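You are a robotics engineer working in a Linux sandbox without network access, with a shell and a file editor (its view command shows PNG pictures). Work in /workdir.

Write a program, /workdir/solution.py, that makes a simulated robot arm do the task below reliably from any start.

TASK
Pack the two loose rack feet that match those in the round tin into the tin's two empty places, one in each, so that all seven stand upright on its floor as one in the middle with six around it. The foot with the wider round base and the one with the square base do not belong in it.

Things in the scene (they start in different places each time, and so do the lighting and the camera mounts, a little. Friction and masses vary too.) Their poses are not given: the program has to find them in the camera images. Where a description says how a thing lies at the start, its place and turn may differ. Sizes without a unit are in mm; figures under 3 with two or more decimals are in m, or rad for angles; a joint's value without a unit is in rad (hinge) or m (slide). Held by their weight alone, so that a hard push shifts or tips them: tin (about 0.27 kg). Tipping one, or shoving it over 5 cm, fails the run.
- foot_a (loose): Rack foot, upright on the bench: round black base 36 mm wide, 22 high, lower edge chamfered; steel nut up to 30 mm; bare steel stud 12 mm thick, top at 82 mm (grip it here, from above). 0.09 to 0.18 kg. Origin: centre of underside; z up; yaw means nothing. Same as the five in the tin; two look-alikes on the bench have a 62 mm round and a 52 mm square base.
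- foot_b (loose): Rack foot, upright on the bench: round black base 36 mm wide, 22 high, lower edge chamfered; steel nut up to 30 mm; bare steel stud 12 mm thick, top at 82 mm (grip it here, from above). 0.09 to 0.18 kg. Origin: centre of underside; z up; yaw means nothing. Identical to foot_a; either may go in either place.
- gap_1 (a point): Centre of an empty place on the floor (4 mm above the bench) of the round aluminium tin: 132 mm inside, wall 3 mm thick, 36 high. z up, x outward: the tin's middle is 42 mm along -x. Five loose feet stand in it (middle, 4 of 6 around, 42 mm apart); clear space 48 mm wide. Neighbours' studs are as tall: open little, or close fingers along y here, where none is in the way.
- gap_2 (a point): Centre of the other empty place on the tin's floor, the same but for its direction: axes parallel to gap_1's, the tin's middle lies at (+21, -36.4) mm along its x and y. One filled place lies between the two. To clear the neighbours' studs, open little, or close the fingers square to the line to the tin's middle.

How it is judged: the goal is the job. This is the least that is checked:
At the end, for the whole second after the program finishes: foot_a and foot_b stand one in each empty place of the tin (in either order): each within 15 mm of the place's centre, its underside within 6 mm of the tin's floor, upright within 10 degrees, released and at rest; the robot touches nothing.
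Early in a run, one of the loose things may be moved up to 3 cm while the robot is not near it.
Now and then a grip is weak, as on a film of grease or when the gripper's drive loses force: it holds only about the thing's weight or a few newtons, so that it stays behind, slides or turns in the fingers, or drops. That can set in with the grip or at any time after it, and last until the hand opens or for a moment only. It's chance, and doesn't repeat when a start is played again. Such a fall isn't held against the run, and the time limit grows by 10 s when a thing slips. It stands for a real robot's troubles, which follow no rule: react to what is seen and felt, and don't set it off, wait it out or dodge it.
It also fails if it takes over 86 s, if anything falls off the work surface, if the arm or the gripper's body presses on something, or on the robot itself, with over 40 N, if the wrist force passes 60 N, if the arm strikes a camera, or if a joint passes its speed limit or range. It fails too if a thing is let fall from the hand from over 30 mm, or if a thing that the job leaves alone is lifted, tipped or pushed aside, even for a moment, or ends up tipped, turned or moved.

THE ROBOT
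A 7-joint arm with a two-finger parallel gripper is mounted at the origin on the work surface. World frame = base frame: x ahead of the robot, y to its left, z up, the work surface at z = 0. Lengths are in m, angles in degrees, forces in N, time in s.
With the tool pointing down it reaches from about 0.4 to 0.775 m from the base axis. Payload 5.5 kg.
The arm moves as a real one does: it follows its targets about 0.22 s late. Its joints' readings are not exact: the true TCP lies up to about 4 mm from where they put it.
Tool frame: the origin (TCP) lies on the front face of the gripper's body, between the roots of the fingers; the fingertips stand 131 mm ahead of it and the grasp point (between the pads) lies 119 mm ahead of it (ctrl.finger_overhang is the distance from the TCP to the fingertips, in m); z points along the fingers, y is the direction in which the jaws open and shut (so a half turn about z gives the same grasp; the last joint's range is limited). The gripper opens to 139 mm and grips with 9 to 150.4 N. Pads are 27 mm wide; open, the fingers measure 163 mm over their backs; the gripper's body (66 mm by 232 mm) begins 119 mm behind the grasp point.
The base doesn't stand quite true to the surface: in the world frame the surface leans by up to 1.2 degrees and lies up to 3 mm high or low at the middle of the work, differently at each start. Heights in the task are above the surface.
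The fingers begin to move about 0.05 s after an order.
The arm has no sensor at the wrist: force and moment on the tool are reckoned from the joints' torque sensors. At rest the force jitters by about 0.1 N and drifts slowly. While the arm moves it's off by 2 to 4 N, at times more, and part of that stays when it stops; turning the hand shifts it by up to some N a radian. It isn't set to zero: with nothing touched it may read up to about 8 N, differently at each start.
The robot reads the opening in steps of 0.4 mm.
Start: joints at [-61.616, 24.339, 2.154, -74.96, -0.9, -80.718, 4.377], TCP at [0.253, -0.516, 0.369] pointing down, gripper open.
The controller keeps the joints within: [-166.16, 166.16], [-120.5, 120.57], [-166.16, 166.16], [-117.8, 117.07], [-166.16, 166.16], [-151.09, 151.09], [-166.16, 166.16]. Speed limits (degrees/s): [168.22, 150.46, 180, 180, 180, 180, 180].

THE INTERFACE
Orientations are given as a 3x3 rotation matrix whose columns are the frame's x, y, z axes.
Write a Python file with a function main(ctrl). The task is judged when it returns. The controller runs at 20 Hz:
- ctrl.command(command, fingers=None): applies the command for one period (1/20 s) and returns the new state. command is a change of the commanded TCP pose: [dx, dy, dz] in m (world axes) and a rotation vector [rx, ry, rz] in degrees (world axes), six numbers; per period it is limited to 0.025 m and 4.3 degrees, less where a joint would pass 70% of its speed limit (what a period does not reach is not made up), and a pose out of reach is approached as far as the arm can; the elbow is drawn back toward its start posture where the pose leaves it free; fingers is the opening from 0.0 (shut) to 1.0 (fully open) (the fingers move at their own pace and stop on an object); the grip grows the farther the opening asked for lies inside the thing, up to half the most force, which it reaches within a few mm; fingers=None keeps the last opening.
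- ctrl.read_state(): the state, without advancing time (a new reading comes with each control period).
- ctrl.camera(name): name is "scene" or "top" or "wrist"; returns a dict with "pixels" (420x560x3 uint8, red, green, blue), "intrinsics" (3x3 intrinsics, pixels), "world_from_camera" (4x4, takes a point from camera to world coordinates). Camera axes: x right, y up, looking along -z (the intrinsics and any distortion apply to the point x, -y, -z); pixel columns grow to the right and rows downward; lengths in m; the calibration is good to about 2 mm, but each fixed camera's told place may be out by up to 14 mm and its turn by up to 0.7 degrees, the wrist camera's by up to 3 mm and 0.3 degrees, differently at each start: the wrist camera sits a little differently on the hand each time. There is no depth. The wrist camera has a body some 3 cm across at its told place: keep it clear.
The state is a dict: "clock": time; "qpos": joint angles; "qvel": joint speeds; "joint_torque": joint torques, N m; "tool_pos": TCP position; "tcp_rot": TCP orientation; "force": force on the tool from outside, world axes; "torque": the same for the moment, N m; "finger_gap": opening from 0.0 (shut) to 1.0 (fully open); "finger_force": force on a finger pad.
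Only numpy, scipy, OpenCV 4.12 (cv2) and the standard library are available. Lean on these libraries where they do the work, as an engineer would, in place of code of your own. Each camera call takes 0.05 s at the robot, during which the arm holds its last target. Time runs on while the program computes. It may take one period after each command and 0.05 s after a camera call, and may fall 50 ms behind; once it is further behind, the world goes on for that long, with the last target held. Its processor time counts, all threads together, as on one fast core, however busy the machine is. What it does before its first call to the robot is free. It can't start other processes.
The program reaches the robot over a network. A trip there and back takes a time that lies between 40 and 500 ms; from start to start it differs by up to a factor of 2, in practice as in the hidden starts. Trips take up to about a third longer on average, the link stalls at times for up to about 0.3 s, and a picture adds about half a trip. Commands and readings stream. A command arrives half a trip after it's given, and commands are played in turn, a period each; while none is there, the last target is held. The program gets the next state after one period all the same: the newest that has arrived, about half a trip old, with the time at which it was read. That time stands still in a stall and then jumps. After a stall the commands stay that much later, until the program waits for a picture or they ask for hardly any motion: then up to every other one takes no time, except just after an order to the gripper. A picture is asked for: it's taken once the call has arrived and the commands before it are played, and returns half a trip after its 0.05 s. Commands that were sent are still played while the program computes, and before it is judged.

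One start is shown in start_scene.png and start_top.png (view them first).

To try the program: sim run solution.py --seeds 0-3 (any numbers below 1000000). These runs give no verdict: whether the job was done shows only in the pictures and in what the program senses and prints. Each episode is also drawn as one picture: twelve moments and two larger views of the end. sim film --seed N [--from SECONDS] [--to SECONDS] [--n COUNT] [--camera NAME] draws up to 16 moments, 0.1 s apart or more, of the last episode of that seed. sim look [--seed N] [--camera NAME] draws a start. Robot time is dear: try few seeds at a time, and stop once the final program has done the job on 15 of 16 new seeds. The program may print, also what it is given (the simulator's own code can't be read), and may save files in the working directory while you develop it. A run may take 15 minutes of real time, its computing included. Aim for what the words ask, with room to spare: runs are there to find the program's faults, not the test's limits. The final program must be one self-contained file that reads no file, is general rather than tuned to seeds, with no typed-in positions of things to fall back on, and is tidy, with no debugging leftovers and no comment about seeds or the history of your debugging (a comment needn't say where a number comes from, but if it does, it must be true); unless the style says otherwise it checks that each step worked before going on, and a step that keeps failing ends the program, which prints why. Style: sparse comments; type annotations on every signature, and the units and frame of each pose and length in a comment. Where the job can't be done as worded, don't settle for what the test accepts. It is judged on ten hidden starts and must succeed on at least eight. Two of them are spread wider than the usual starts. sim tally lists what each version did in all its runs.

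View /workdir/start_scene.png

View /workdir/start_top.png

```bash
cd /workdir; ls -la; sim --help; sim run --help; sim look --help; sim film --help; nproc; python3 -c "import cv2,scipy;print(cv2.__version__,scipy.__version__)"
```

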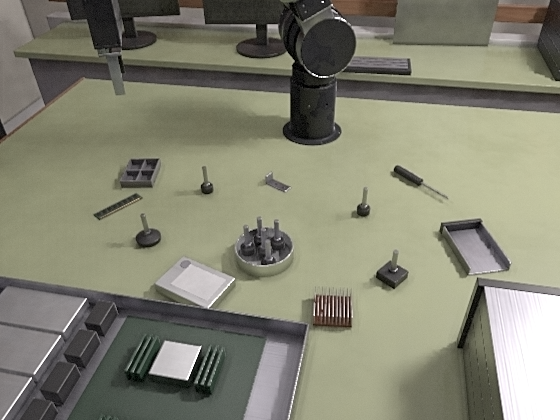

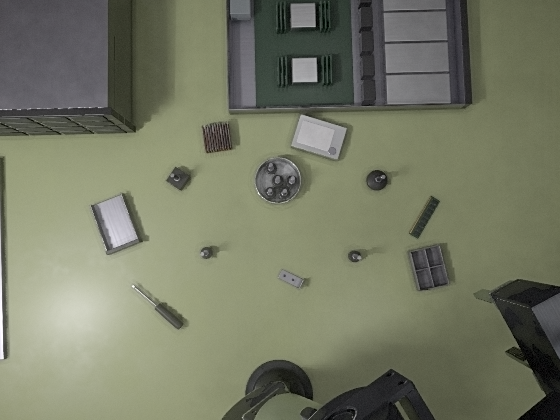

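```text
total 612
drwxr-xr-x  3 agent agent   4096 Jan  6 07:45 .
drwxr-xr-x 23 root  root    4096 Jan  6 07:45 ..
drwxr-xr-x  2 agent agent   4096 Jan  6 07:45 pics
-rw-r--r--  1 agent agent 320187 Jan  1  1970 start_scene.png
-rw-r--r--  1 agent agent 287024 Jan  1  1970 start_top.png
usage: sim [-h] {run,look,film,tally} ...

positional arguments:
  {run,look,film,tally}

options:
  -h, --help            show this help message and exit
usage: sim run [-h] [--seeds SEEDS] [--film] program

positional arguments:
  program

options:
  -h, --help     show this help message and exit
  --seeds SEEDS
  --film
usage: sim look [-h] [--seed SEED] [--camera CAMERA]

options:
  -h, --help       show this help message and exit
  --seed SEED
  --camera CAMERA
usage: sim film [-h] [--seed SEED] [--from START] [--to STOP] [--n N]
                [--camera CAMERA]

options:
  -h, --help       show this help message and exit
  --seed SEED
  --from START
  --to STOP
  --n N
  --camera CAMERA
4
4.12.0 1.16.1
```

```bash
cd /workdir; for s in 1 2 3 4 5 6; do sim look --seed $s --camera top; done; sim look --seed 1 --camera wrist; sim look --seed 1; ls pics; sim tally
```

```text
picture: /workdir/pics/look_1.png
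picture: /workdir/pics/look_2.png
picture: /workdir/pics/look_3.png
picture: /workdir/pics/look_4.png
picture: /workdir/pics/look_5.png
picture: /workdir/pics/look_6.png
picture: /workdir/pics/look_7.png
picture: /workdir/pics/look_8.png
look_1.png
look_2.png
look_3.png
look_4.png
look_5.png
look_6.png
look_7.png
look_8.png
no runs yet
```

```bash
cd /workdir; python3 -c "
import cv2,numpy as np
im=[cv2.imread(f'pics/look_{i}.png') for i in range(1,9)]
print([i.shape for i in im])
cv2.imwrite('m.png',np.vstack([np.hstack(im[:3]),np.hstack(im[3:6])]))
"
```

View /workdir/m.png

View /workdir/pics/look_7.png

```text
[(420, 560, 3), (420, 560, 3), (420, 560, 3), (420, 560, 3), (420, 560, 3), (420, 560, 3), (420, 560, 3), (420, 560, 3)]
```

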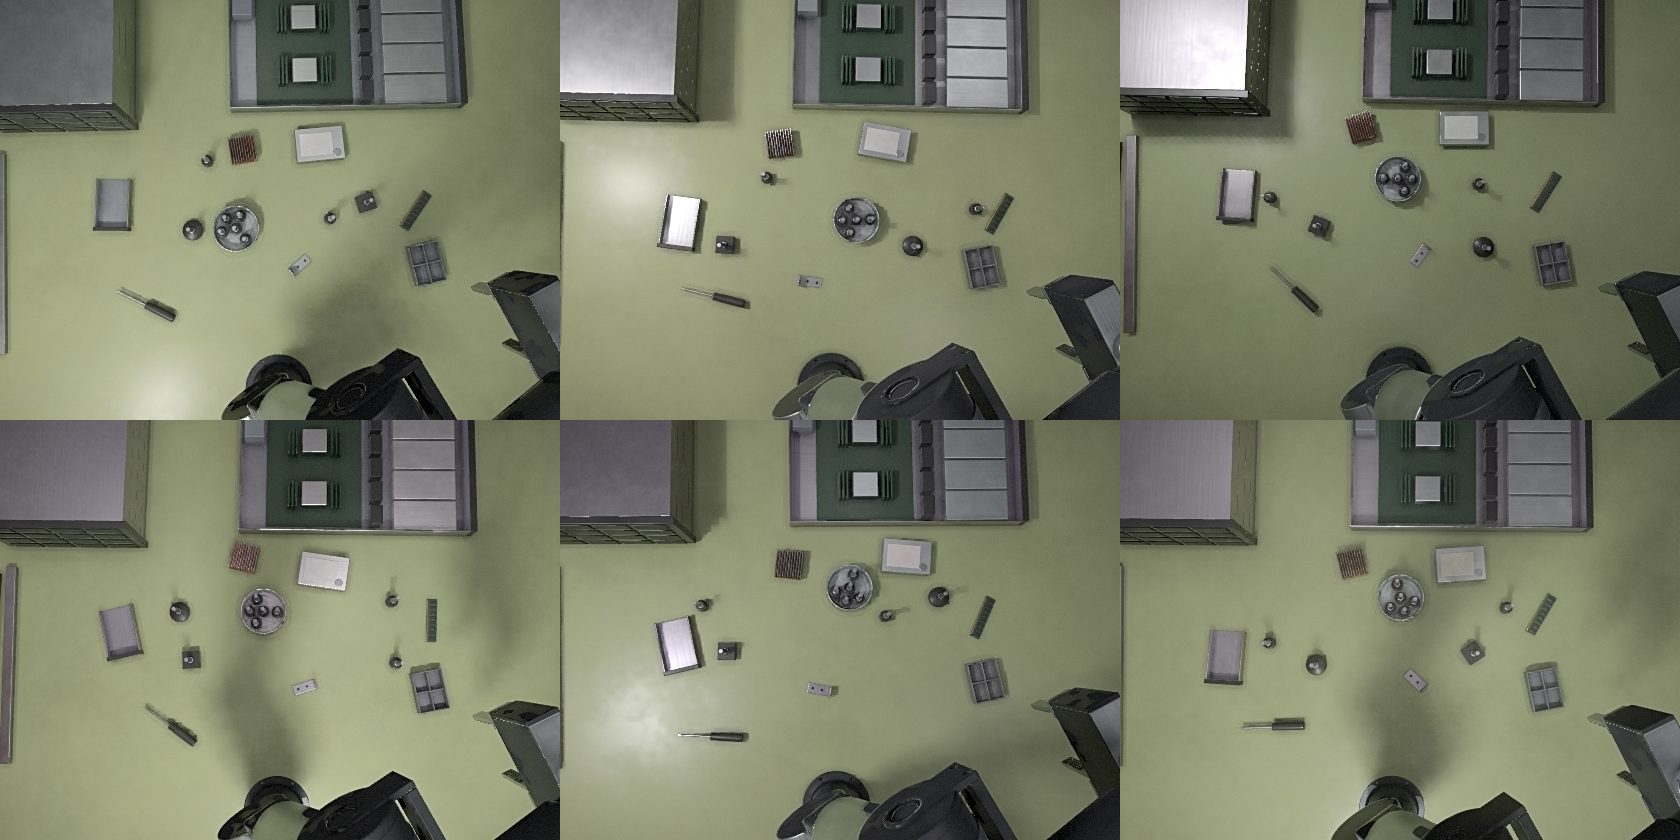

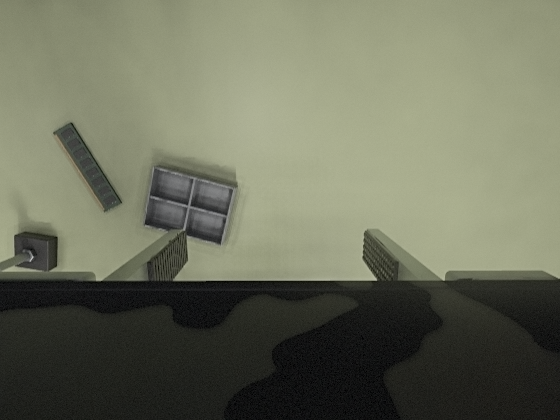

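```bash
cd /workdir; mkdir -p d; cat > probe.py <<'E'
import numpy as np, pickle
def main(ctrl):
    np.set_printoptions(precision=4,suppress=True)
    s=ctrl.read_state(); print(s, ctrl.finger_overhang, [a for a in dir(ctrl) if a[0]!='_'])
    out={}
    for n in ('top','scene','wrist'):
        c=ctrl.camera(n); out[n]=c
        print(n,{k:v for k,v in c.items() if k!='pixels'}, ctrl.read_state()['clock'])
    T=np.eye(4);T[:3,:3]=s['tcp_rot'];T[:3,3]=s['tool_pos']
    print(np.linalg.inv(T)@out['wrist']['world_from_camera'])
    pickle.dump(out,open('/workdir/d/probe.pkl','wb'))
E
sim run probe.py --seeds 1
```

```text
seed 1: ran (1.85 s)
  peaks (forces smoothed over 0.04 s; joint_speed as a share of its limit): {'wrist_N': 0.04, 'joint_speed': 0.0}
  printed:
    {'clock': 0.0, 'qpos': array([-61.6163,  24.3385,   2.1578, -74.9997,  -0.8909, -80.7184,
             4.3771]), 'qvel': array([-0.0772, -0.0046,  0.1054,  0.0782,  0.0562,  0.081 ,  0.0472]), 'joint_torque': array([  1.4597, -72.8047,  -2.241 ,  25.6897,  -1.4784,  -0.2836,
             0.0066]), 'tool_pos': array([ 0.253, -0.516,  0.369]), 'tcp_rot': array([[ 0.4402, -0.8979, -0.0002],
           [-0.8979, -0.4402,  0.0007],
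           [-0.0007, -0.0001, -1.    ]]), 'force': array([-0.1275, -2.1956, -0.6061]), 'torque': array([-0.003 ,  0.0031, -0.0386]), 'finger_force': 0.0, 'finger_gap': 1.0001009372746936} 0.1308 ['PlanningError', 'camera', 'command', 'finger_overhang', 'read_state']
    top {'intrinsics': array([[392.4059,   0.    , 273.4272],
           [  0.    , 392.4059, 211.5531],
           [  0.    ,   0.    ,   1.    ]]), 'world_from_camera': array([[-0.0203,  0.998 , -0.0598,  0.4413],
           [-0.9998, -0.0206, -0.0037,  0.0163],
           [-0.0049,  0.0597,  0.9982,  1.1953],
           [ 0.    ,  0.    ,  0.    ,  1.    ]])} 0.1333
    scene {'intrinsics': array([[486.0146,   0.    , 286.2884],
           [  0.    , 486.0146, 215.891 ],
           [  0.    ,   0.    ,   1.    ]]), 'world_from_camera': array([[-0.1829, -0.6098,  0.7711,  1.4474],
           [ 0.9831, -0.1224,  0.1363,  0.1833],
           [ 0.0113,  0.783 ,  0.6219,  0.7741],
           [ 0.    ,  0.    ,  0.    ,  1.    ]])} 0.3083
    wrist {'intrinsics': array([[317.4109,   0.    , 279.5341],
           [  0.    , 317.4109, 213.0451],
           [  0.    ,   0.    ,   1.    ]]), 'world_from_camera': array([[-0.8979,  0.4297,  0.0961,  0.2853],
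           [-0.4403, -0.8763, -0.1957, -0.5864],
           [ 0.0001, -0.218 ,  0.976 ,  0.4794],
           [ 0.    ,  0.    ,  0.    ,  1.    ]])} 0.5083
    [[ 0.0001  0.9761  0.2173  0.0772]
     [ 1.     -0.     -0.0002  0.002 ]
     [-0.0002  0.2173 -0.9761 -0.1104]
     [ 0.      0.      0.      1.    ]]
1 run
```

```bash
cd /workdir; for s in 7 8 9 10 11 12 13 14 15 16 17 18; do sim look --seed $s --camera top >/dev/null; done; python3 -c "
import cv2,numpy as np
ids=[1,2,3,4,5,6]+list(range(9,21))
im=[cv2.imread(f'pics/look_{i}.png')[100:330,60:480] for i in ids]
def ch(i):
    f=cv2.GaussianBlur(i.astype(np.float32),(0,0),0.7)
    g=(f[...,1]-f[...,0])/(f[...,1]+f[...,0]+10)
    return cv2.cvtColor(np.clip(g*900+30,0,255).astype(np.uint8),cv2.COLOR_GRAY2BGR)
cv2.imwrite('m.png',np.vstack([np.hstack(im[6+4*k:10+4*k]) for k in range(3)]+[np.hstack([ch(i) for i in im[4*k:4+4*k]]) for k in range(3)]))
"
```

View /workdir/m.png

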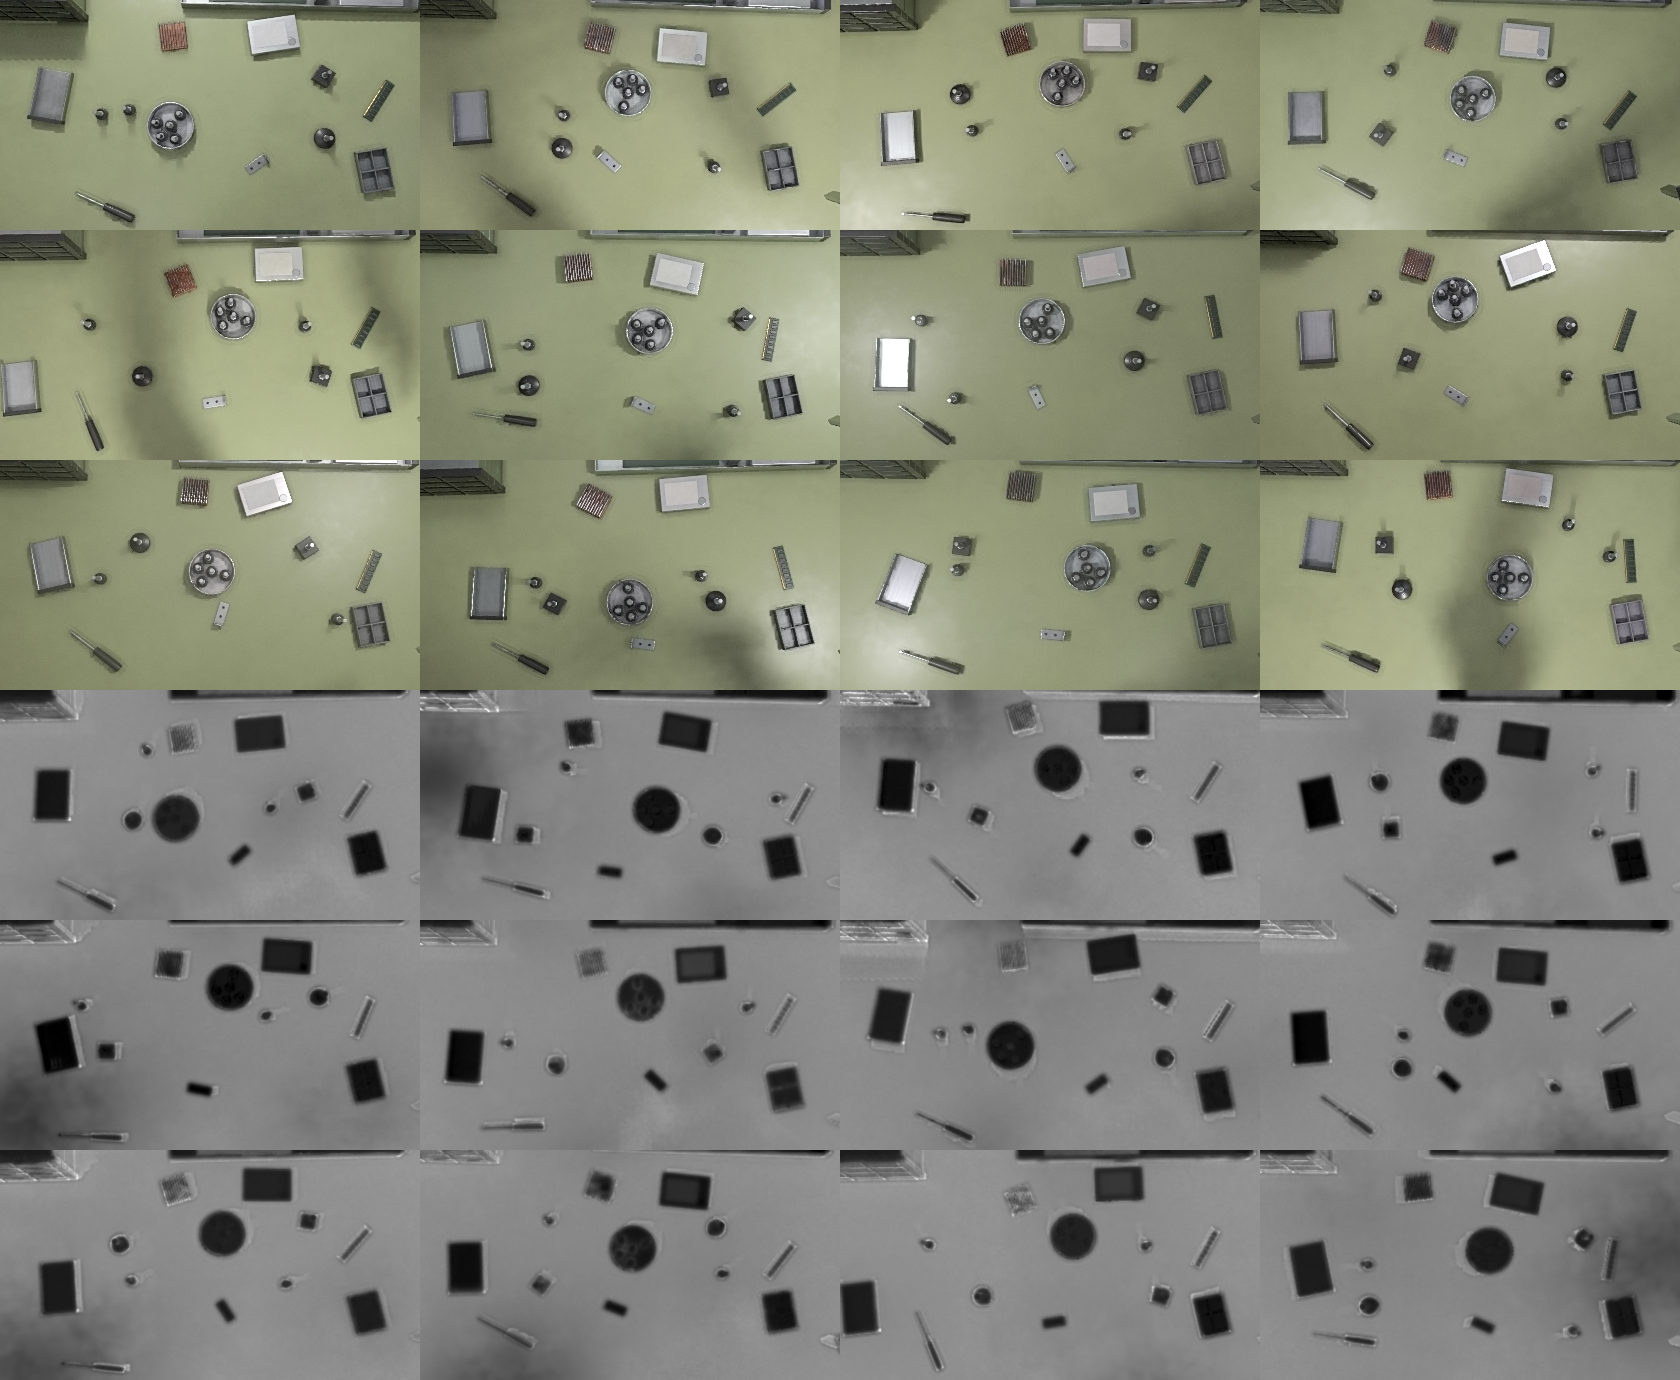

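```bash
cd /workdir; cat > top.py <<'E'
import cv2, numpy as np
from scipy import ndimage
def project(cam,P):
    T=cam['world_from_camera'];K=cam['intrinsics']
    q=(np.asarray(P)-T[:3,3])@T[:3,:3]
    return np.stack([K[0,2]+K[0,0]*q[...,0]/-q[...,2],K[1,2]+K[1,1]*q[...,1]/q[...,2]],-1)
CELL=0.002
XS=np.arange(0.2,0.86,CELL);YS=np.arange(-0.6,0.6,CELL)
def ring(r0,r1):
    n=int(r1/CELL)+1;g=np.arange(-n,n+1)*CELL;r=np.hypot(*np.meshgrid(g,g))
    k=((r>=r0)&(r<r1)).astype(np.float32);return k/k.sum()
def survey(cam):
    f=cam['pixels'].astype(np.float32)
    green=np.clip(f[...,1]-f[...,2],0,255).astype(np.uint8)
    bg=cv2.medianBlur(green,91).astype(np.float32)
    solid=np.clip((0.7-green/np.maximum(bg,8))/0.35,0,1).astype(np.float32)
    dark=f[...,1]/cv2.medianBlur(cam['pixels'][...,1].copy(),91)
    X,Y=np.meshgrid(XS,YS,indexing='ij')
    uv=project(cam,np.stack([X,Y,np.full_like(X,0.018)],-1)).astype(np.float32)
    S=cv2.remap(solid,uv,None,cv2.INTER_LINEAR,borderValue=1);D=cv2.remap(dark.astype(np.float32),uv,None,cv2.INTER_LINEAR,borderValue=1)
    F=lambda a,r0,r1:cv2.filter2D(a,-1,ring(r0,r1))
    tin=F(S,0.05,0.067)-F(S,0.073,0.085)
    foot=F(S,0,0.016)-1.5*F(S,0.023,0.030)-0.5*np.clip(F(D,0.008,0.016)-0.6,0,1)
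    def peaks(a,n):
        i,j=np.nonzero(a==ndimage.maximum_filter(a,21));o=np.argsort(-a[i,j])[:n]
        return [(round(XS[i[k]],3),round(YS[j[k]],3),round(float(a[i[k],j[k]]),2)) for k in o]
    return peaks(tin,2),peaks(foot,4),S
if __name__=='__main__':
    import pickle
    cam=pickle.load(open('d/probe.pkl','rb'))['top'];ims=[]
    for i in [1,2,3,4,5,6]+list(range(9,21)):
        cam['pixels']=cv2.imread(f'pics/look_{i}.png')[...,::-1].copy()
        t,f,S=survey(cam);print(i,np.array(t).tolist(),np.array(f).tolist());ims.append(S*255)
    cv2.imwrite('m.png',np.vstack([np.hstack(ims[3*k:3*k+3]) for k in range(4)]))
E
python3 top.py
```

View /workdir/m.png

```text
1 [[0.466, 0.134, 0.97], [0.35, -0.43, 0.62]] [[0.49, -0.148, 0.98], [0.672, 0.22, 0.97], [0.47, -0.382, 0.61], [0.542, -0.432, 0.6]]
2 [[0.486, -0.048, 0.95], [0.338, -0.416, 0.61]] [[0.62, 0.22, 0.94], [0.512, -0.408, 0.89], [0.308, 0.114, 0.64], [0.248, 0.306, 0.61]]
3 [[0.61, 0.004, 0.93], [0.348, -0.45, 0.67]] [[0.59, -0.238, 0.97], [0.562, 0.392, 0.87], [0.598, -0.466, 0.63], [0.236, 0.268, 0.62]]
4 [[0.576, 0.052, 0.98], [0.328, -0.434, 0.6]] [[0.412, -0.344, 0.97], [0.598, -0.338, 0.92], [0.58, -0.46, 0.59], [0.494, -0.454, 0.59]]
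5 [[0.644, -0.03, 0.96], [0.356, -0.428, 0.61]] [[0.556, -0.138, 0.98], [0.6, 0.416, 0.86], [0.506, -0.412, 0.6], [0.586, -0.448, 0.6]]
6 [[0.616, -0.002, 0.98], [0.334, -0.43, 0.6]] [[0.488, 0.398, 0.93], [0.58, -0.322, 0.92], [0.24, 0.312, 0.64], [0.59, -0.448, 0.52]]
9 [[0.472, 0.152, 0.9], [0.326, -0.458, 0.62]] [[0.522, 0.276, 0.98], [0.51, 0.358, 0.9], [0.572, -0.504, 0.61], [0.364, -0.122, 0.59]]
10 [[0.57, 0.038, 0.98], [0.336, -0.406, 0.59]] [[0.506, 0.232, 0.98], [0.342, -0.214, 0.96], [0.226, 0.338, 0.63], [0.564, -0.446, 0.58]]
11 [[0.596, -0.008, 0.98], [0.352, -0.428, 0.6]] [[0.442, -0.194, 0.97], [0.46, 0.266, 0.95], [0.588, -0.434, 0.58], [0.524, -0.376, 0.58]]
12 [[0.554, 0.022, 0.98], [0.356, -0.414, 0.58]] [[0.472, -0.242, 0.96], [0.644, 0.272, 0.94], [0.54, -0.448, 0.59], [0.472, -0.392, 0.58]]
13 [[0.588, -0.038, 0.99], [0.342, -0.438, 0.58]] [[0.554, -0.254, 0.97], [0.572, 0.396, 0.92], [0.582, -0.464, 0.63], [0.508, -0.418, 0.53]]
14 [[0.544, -0.024, 0.96], [0.338, -0.42, 0.63]] [[0.51, 0.34, 0.96], [0.3, -0.268, 0.92], [0.28, 0.336, 0.66], [0.29, 0.394, 0.56]]
15 [[0.576, 0.054, 0.96], [0.352, -0.432, 0.62]] [[0.35, 0.318, 0.91], [0.584, 0.416, 0.74], [0.232, 0.348, 0.61], [0.62, -0.458, 0.56]]
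16 [[0.64, 0.076, 0.91], [0.35, -0.414, 0.62]] [[0.404, -0.256, 0.98], [0.658, 0.318, 0.95], [0.578, -0.452, 0.59], [0.494, -0.422, 0.57]]
17 [[0.512, 0.028, 0.98], [0.346, -0.45, 0.57]] [[0.498, 0.366, 0.89], [0.362, -0.346, 0.82], [0.242, 0.322, 0.62], [0.542, -0.466, 0.51]]
18 [[0.422, 0.036, 0.97], [0.336, -0.452, 0.64]] [[0.496, -0.18, 0.97], [0.486, 0.318, 0.96], [0.23, 0.298, 0.64], [0.56, -0.422, 0.59]]
19 [[0.522, -0.082, 0.94], [0.34, -0.444, 0.59]] [[0.57, -0.27, 0.95], [0.524, 0.31, 0.93], [0.858, -0.28, 0.64], [0.23, 0.322, 0.6]]
20 [[0.494, -0.088, 0.98], [0.356, -0.444, 0.63]] [[0.65, -0.27, 0.97], [0.552, -0.39, 0.95], [0.238, 0.326, 0.68], [0.58, -0.45, 0.61]]
[ WARN:0@1.517] global loadsave.cpp:1063 imwrite_ Unsupported depth image for selected encoder is fallbacked to CV_8U.
```

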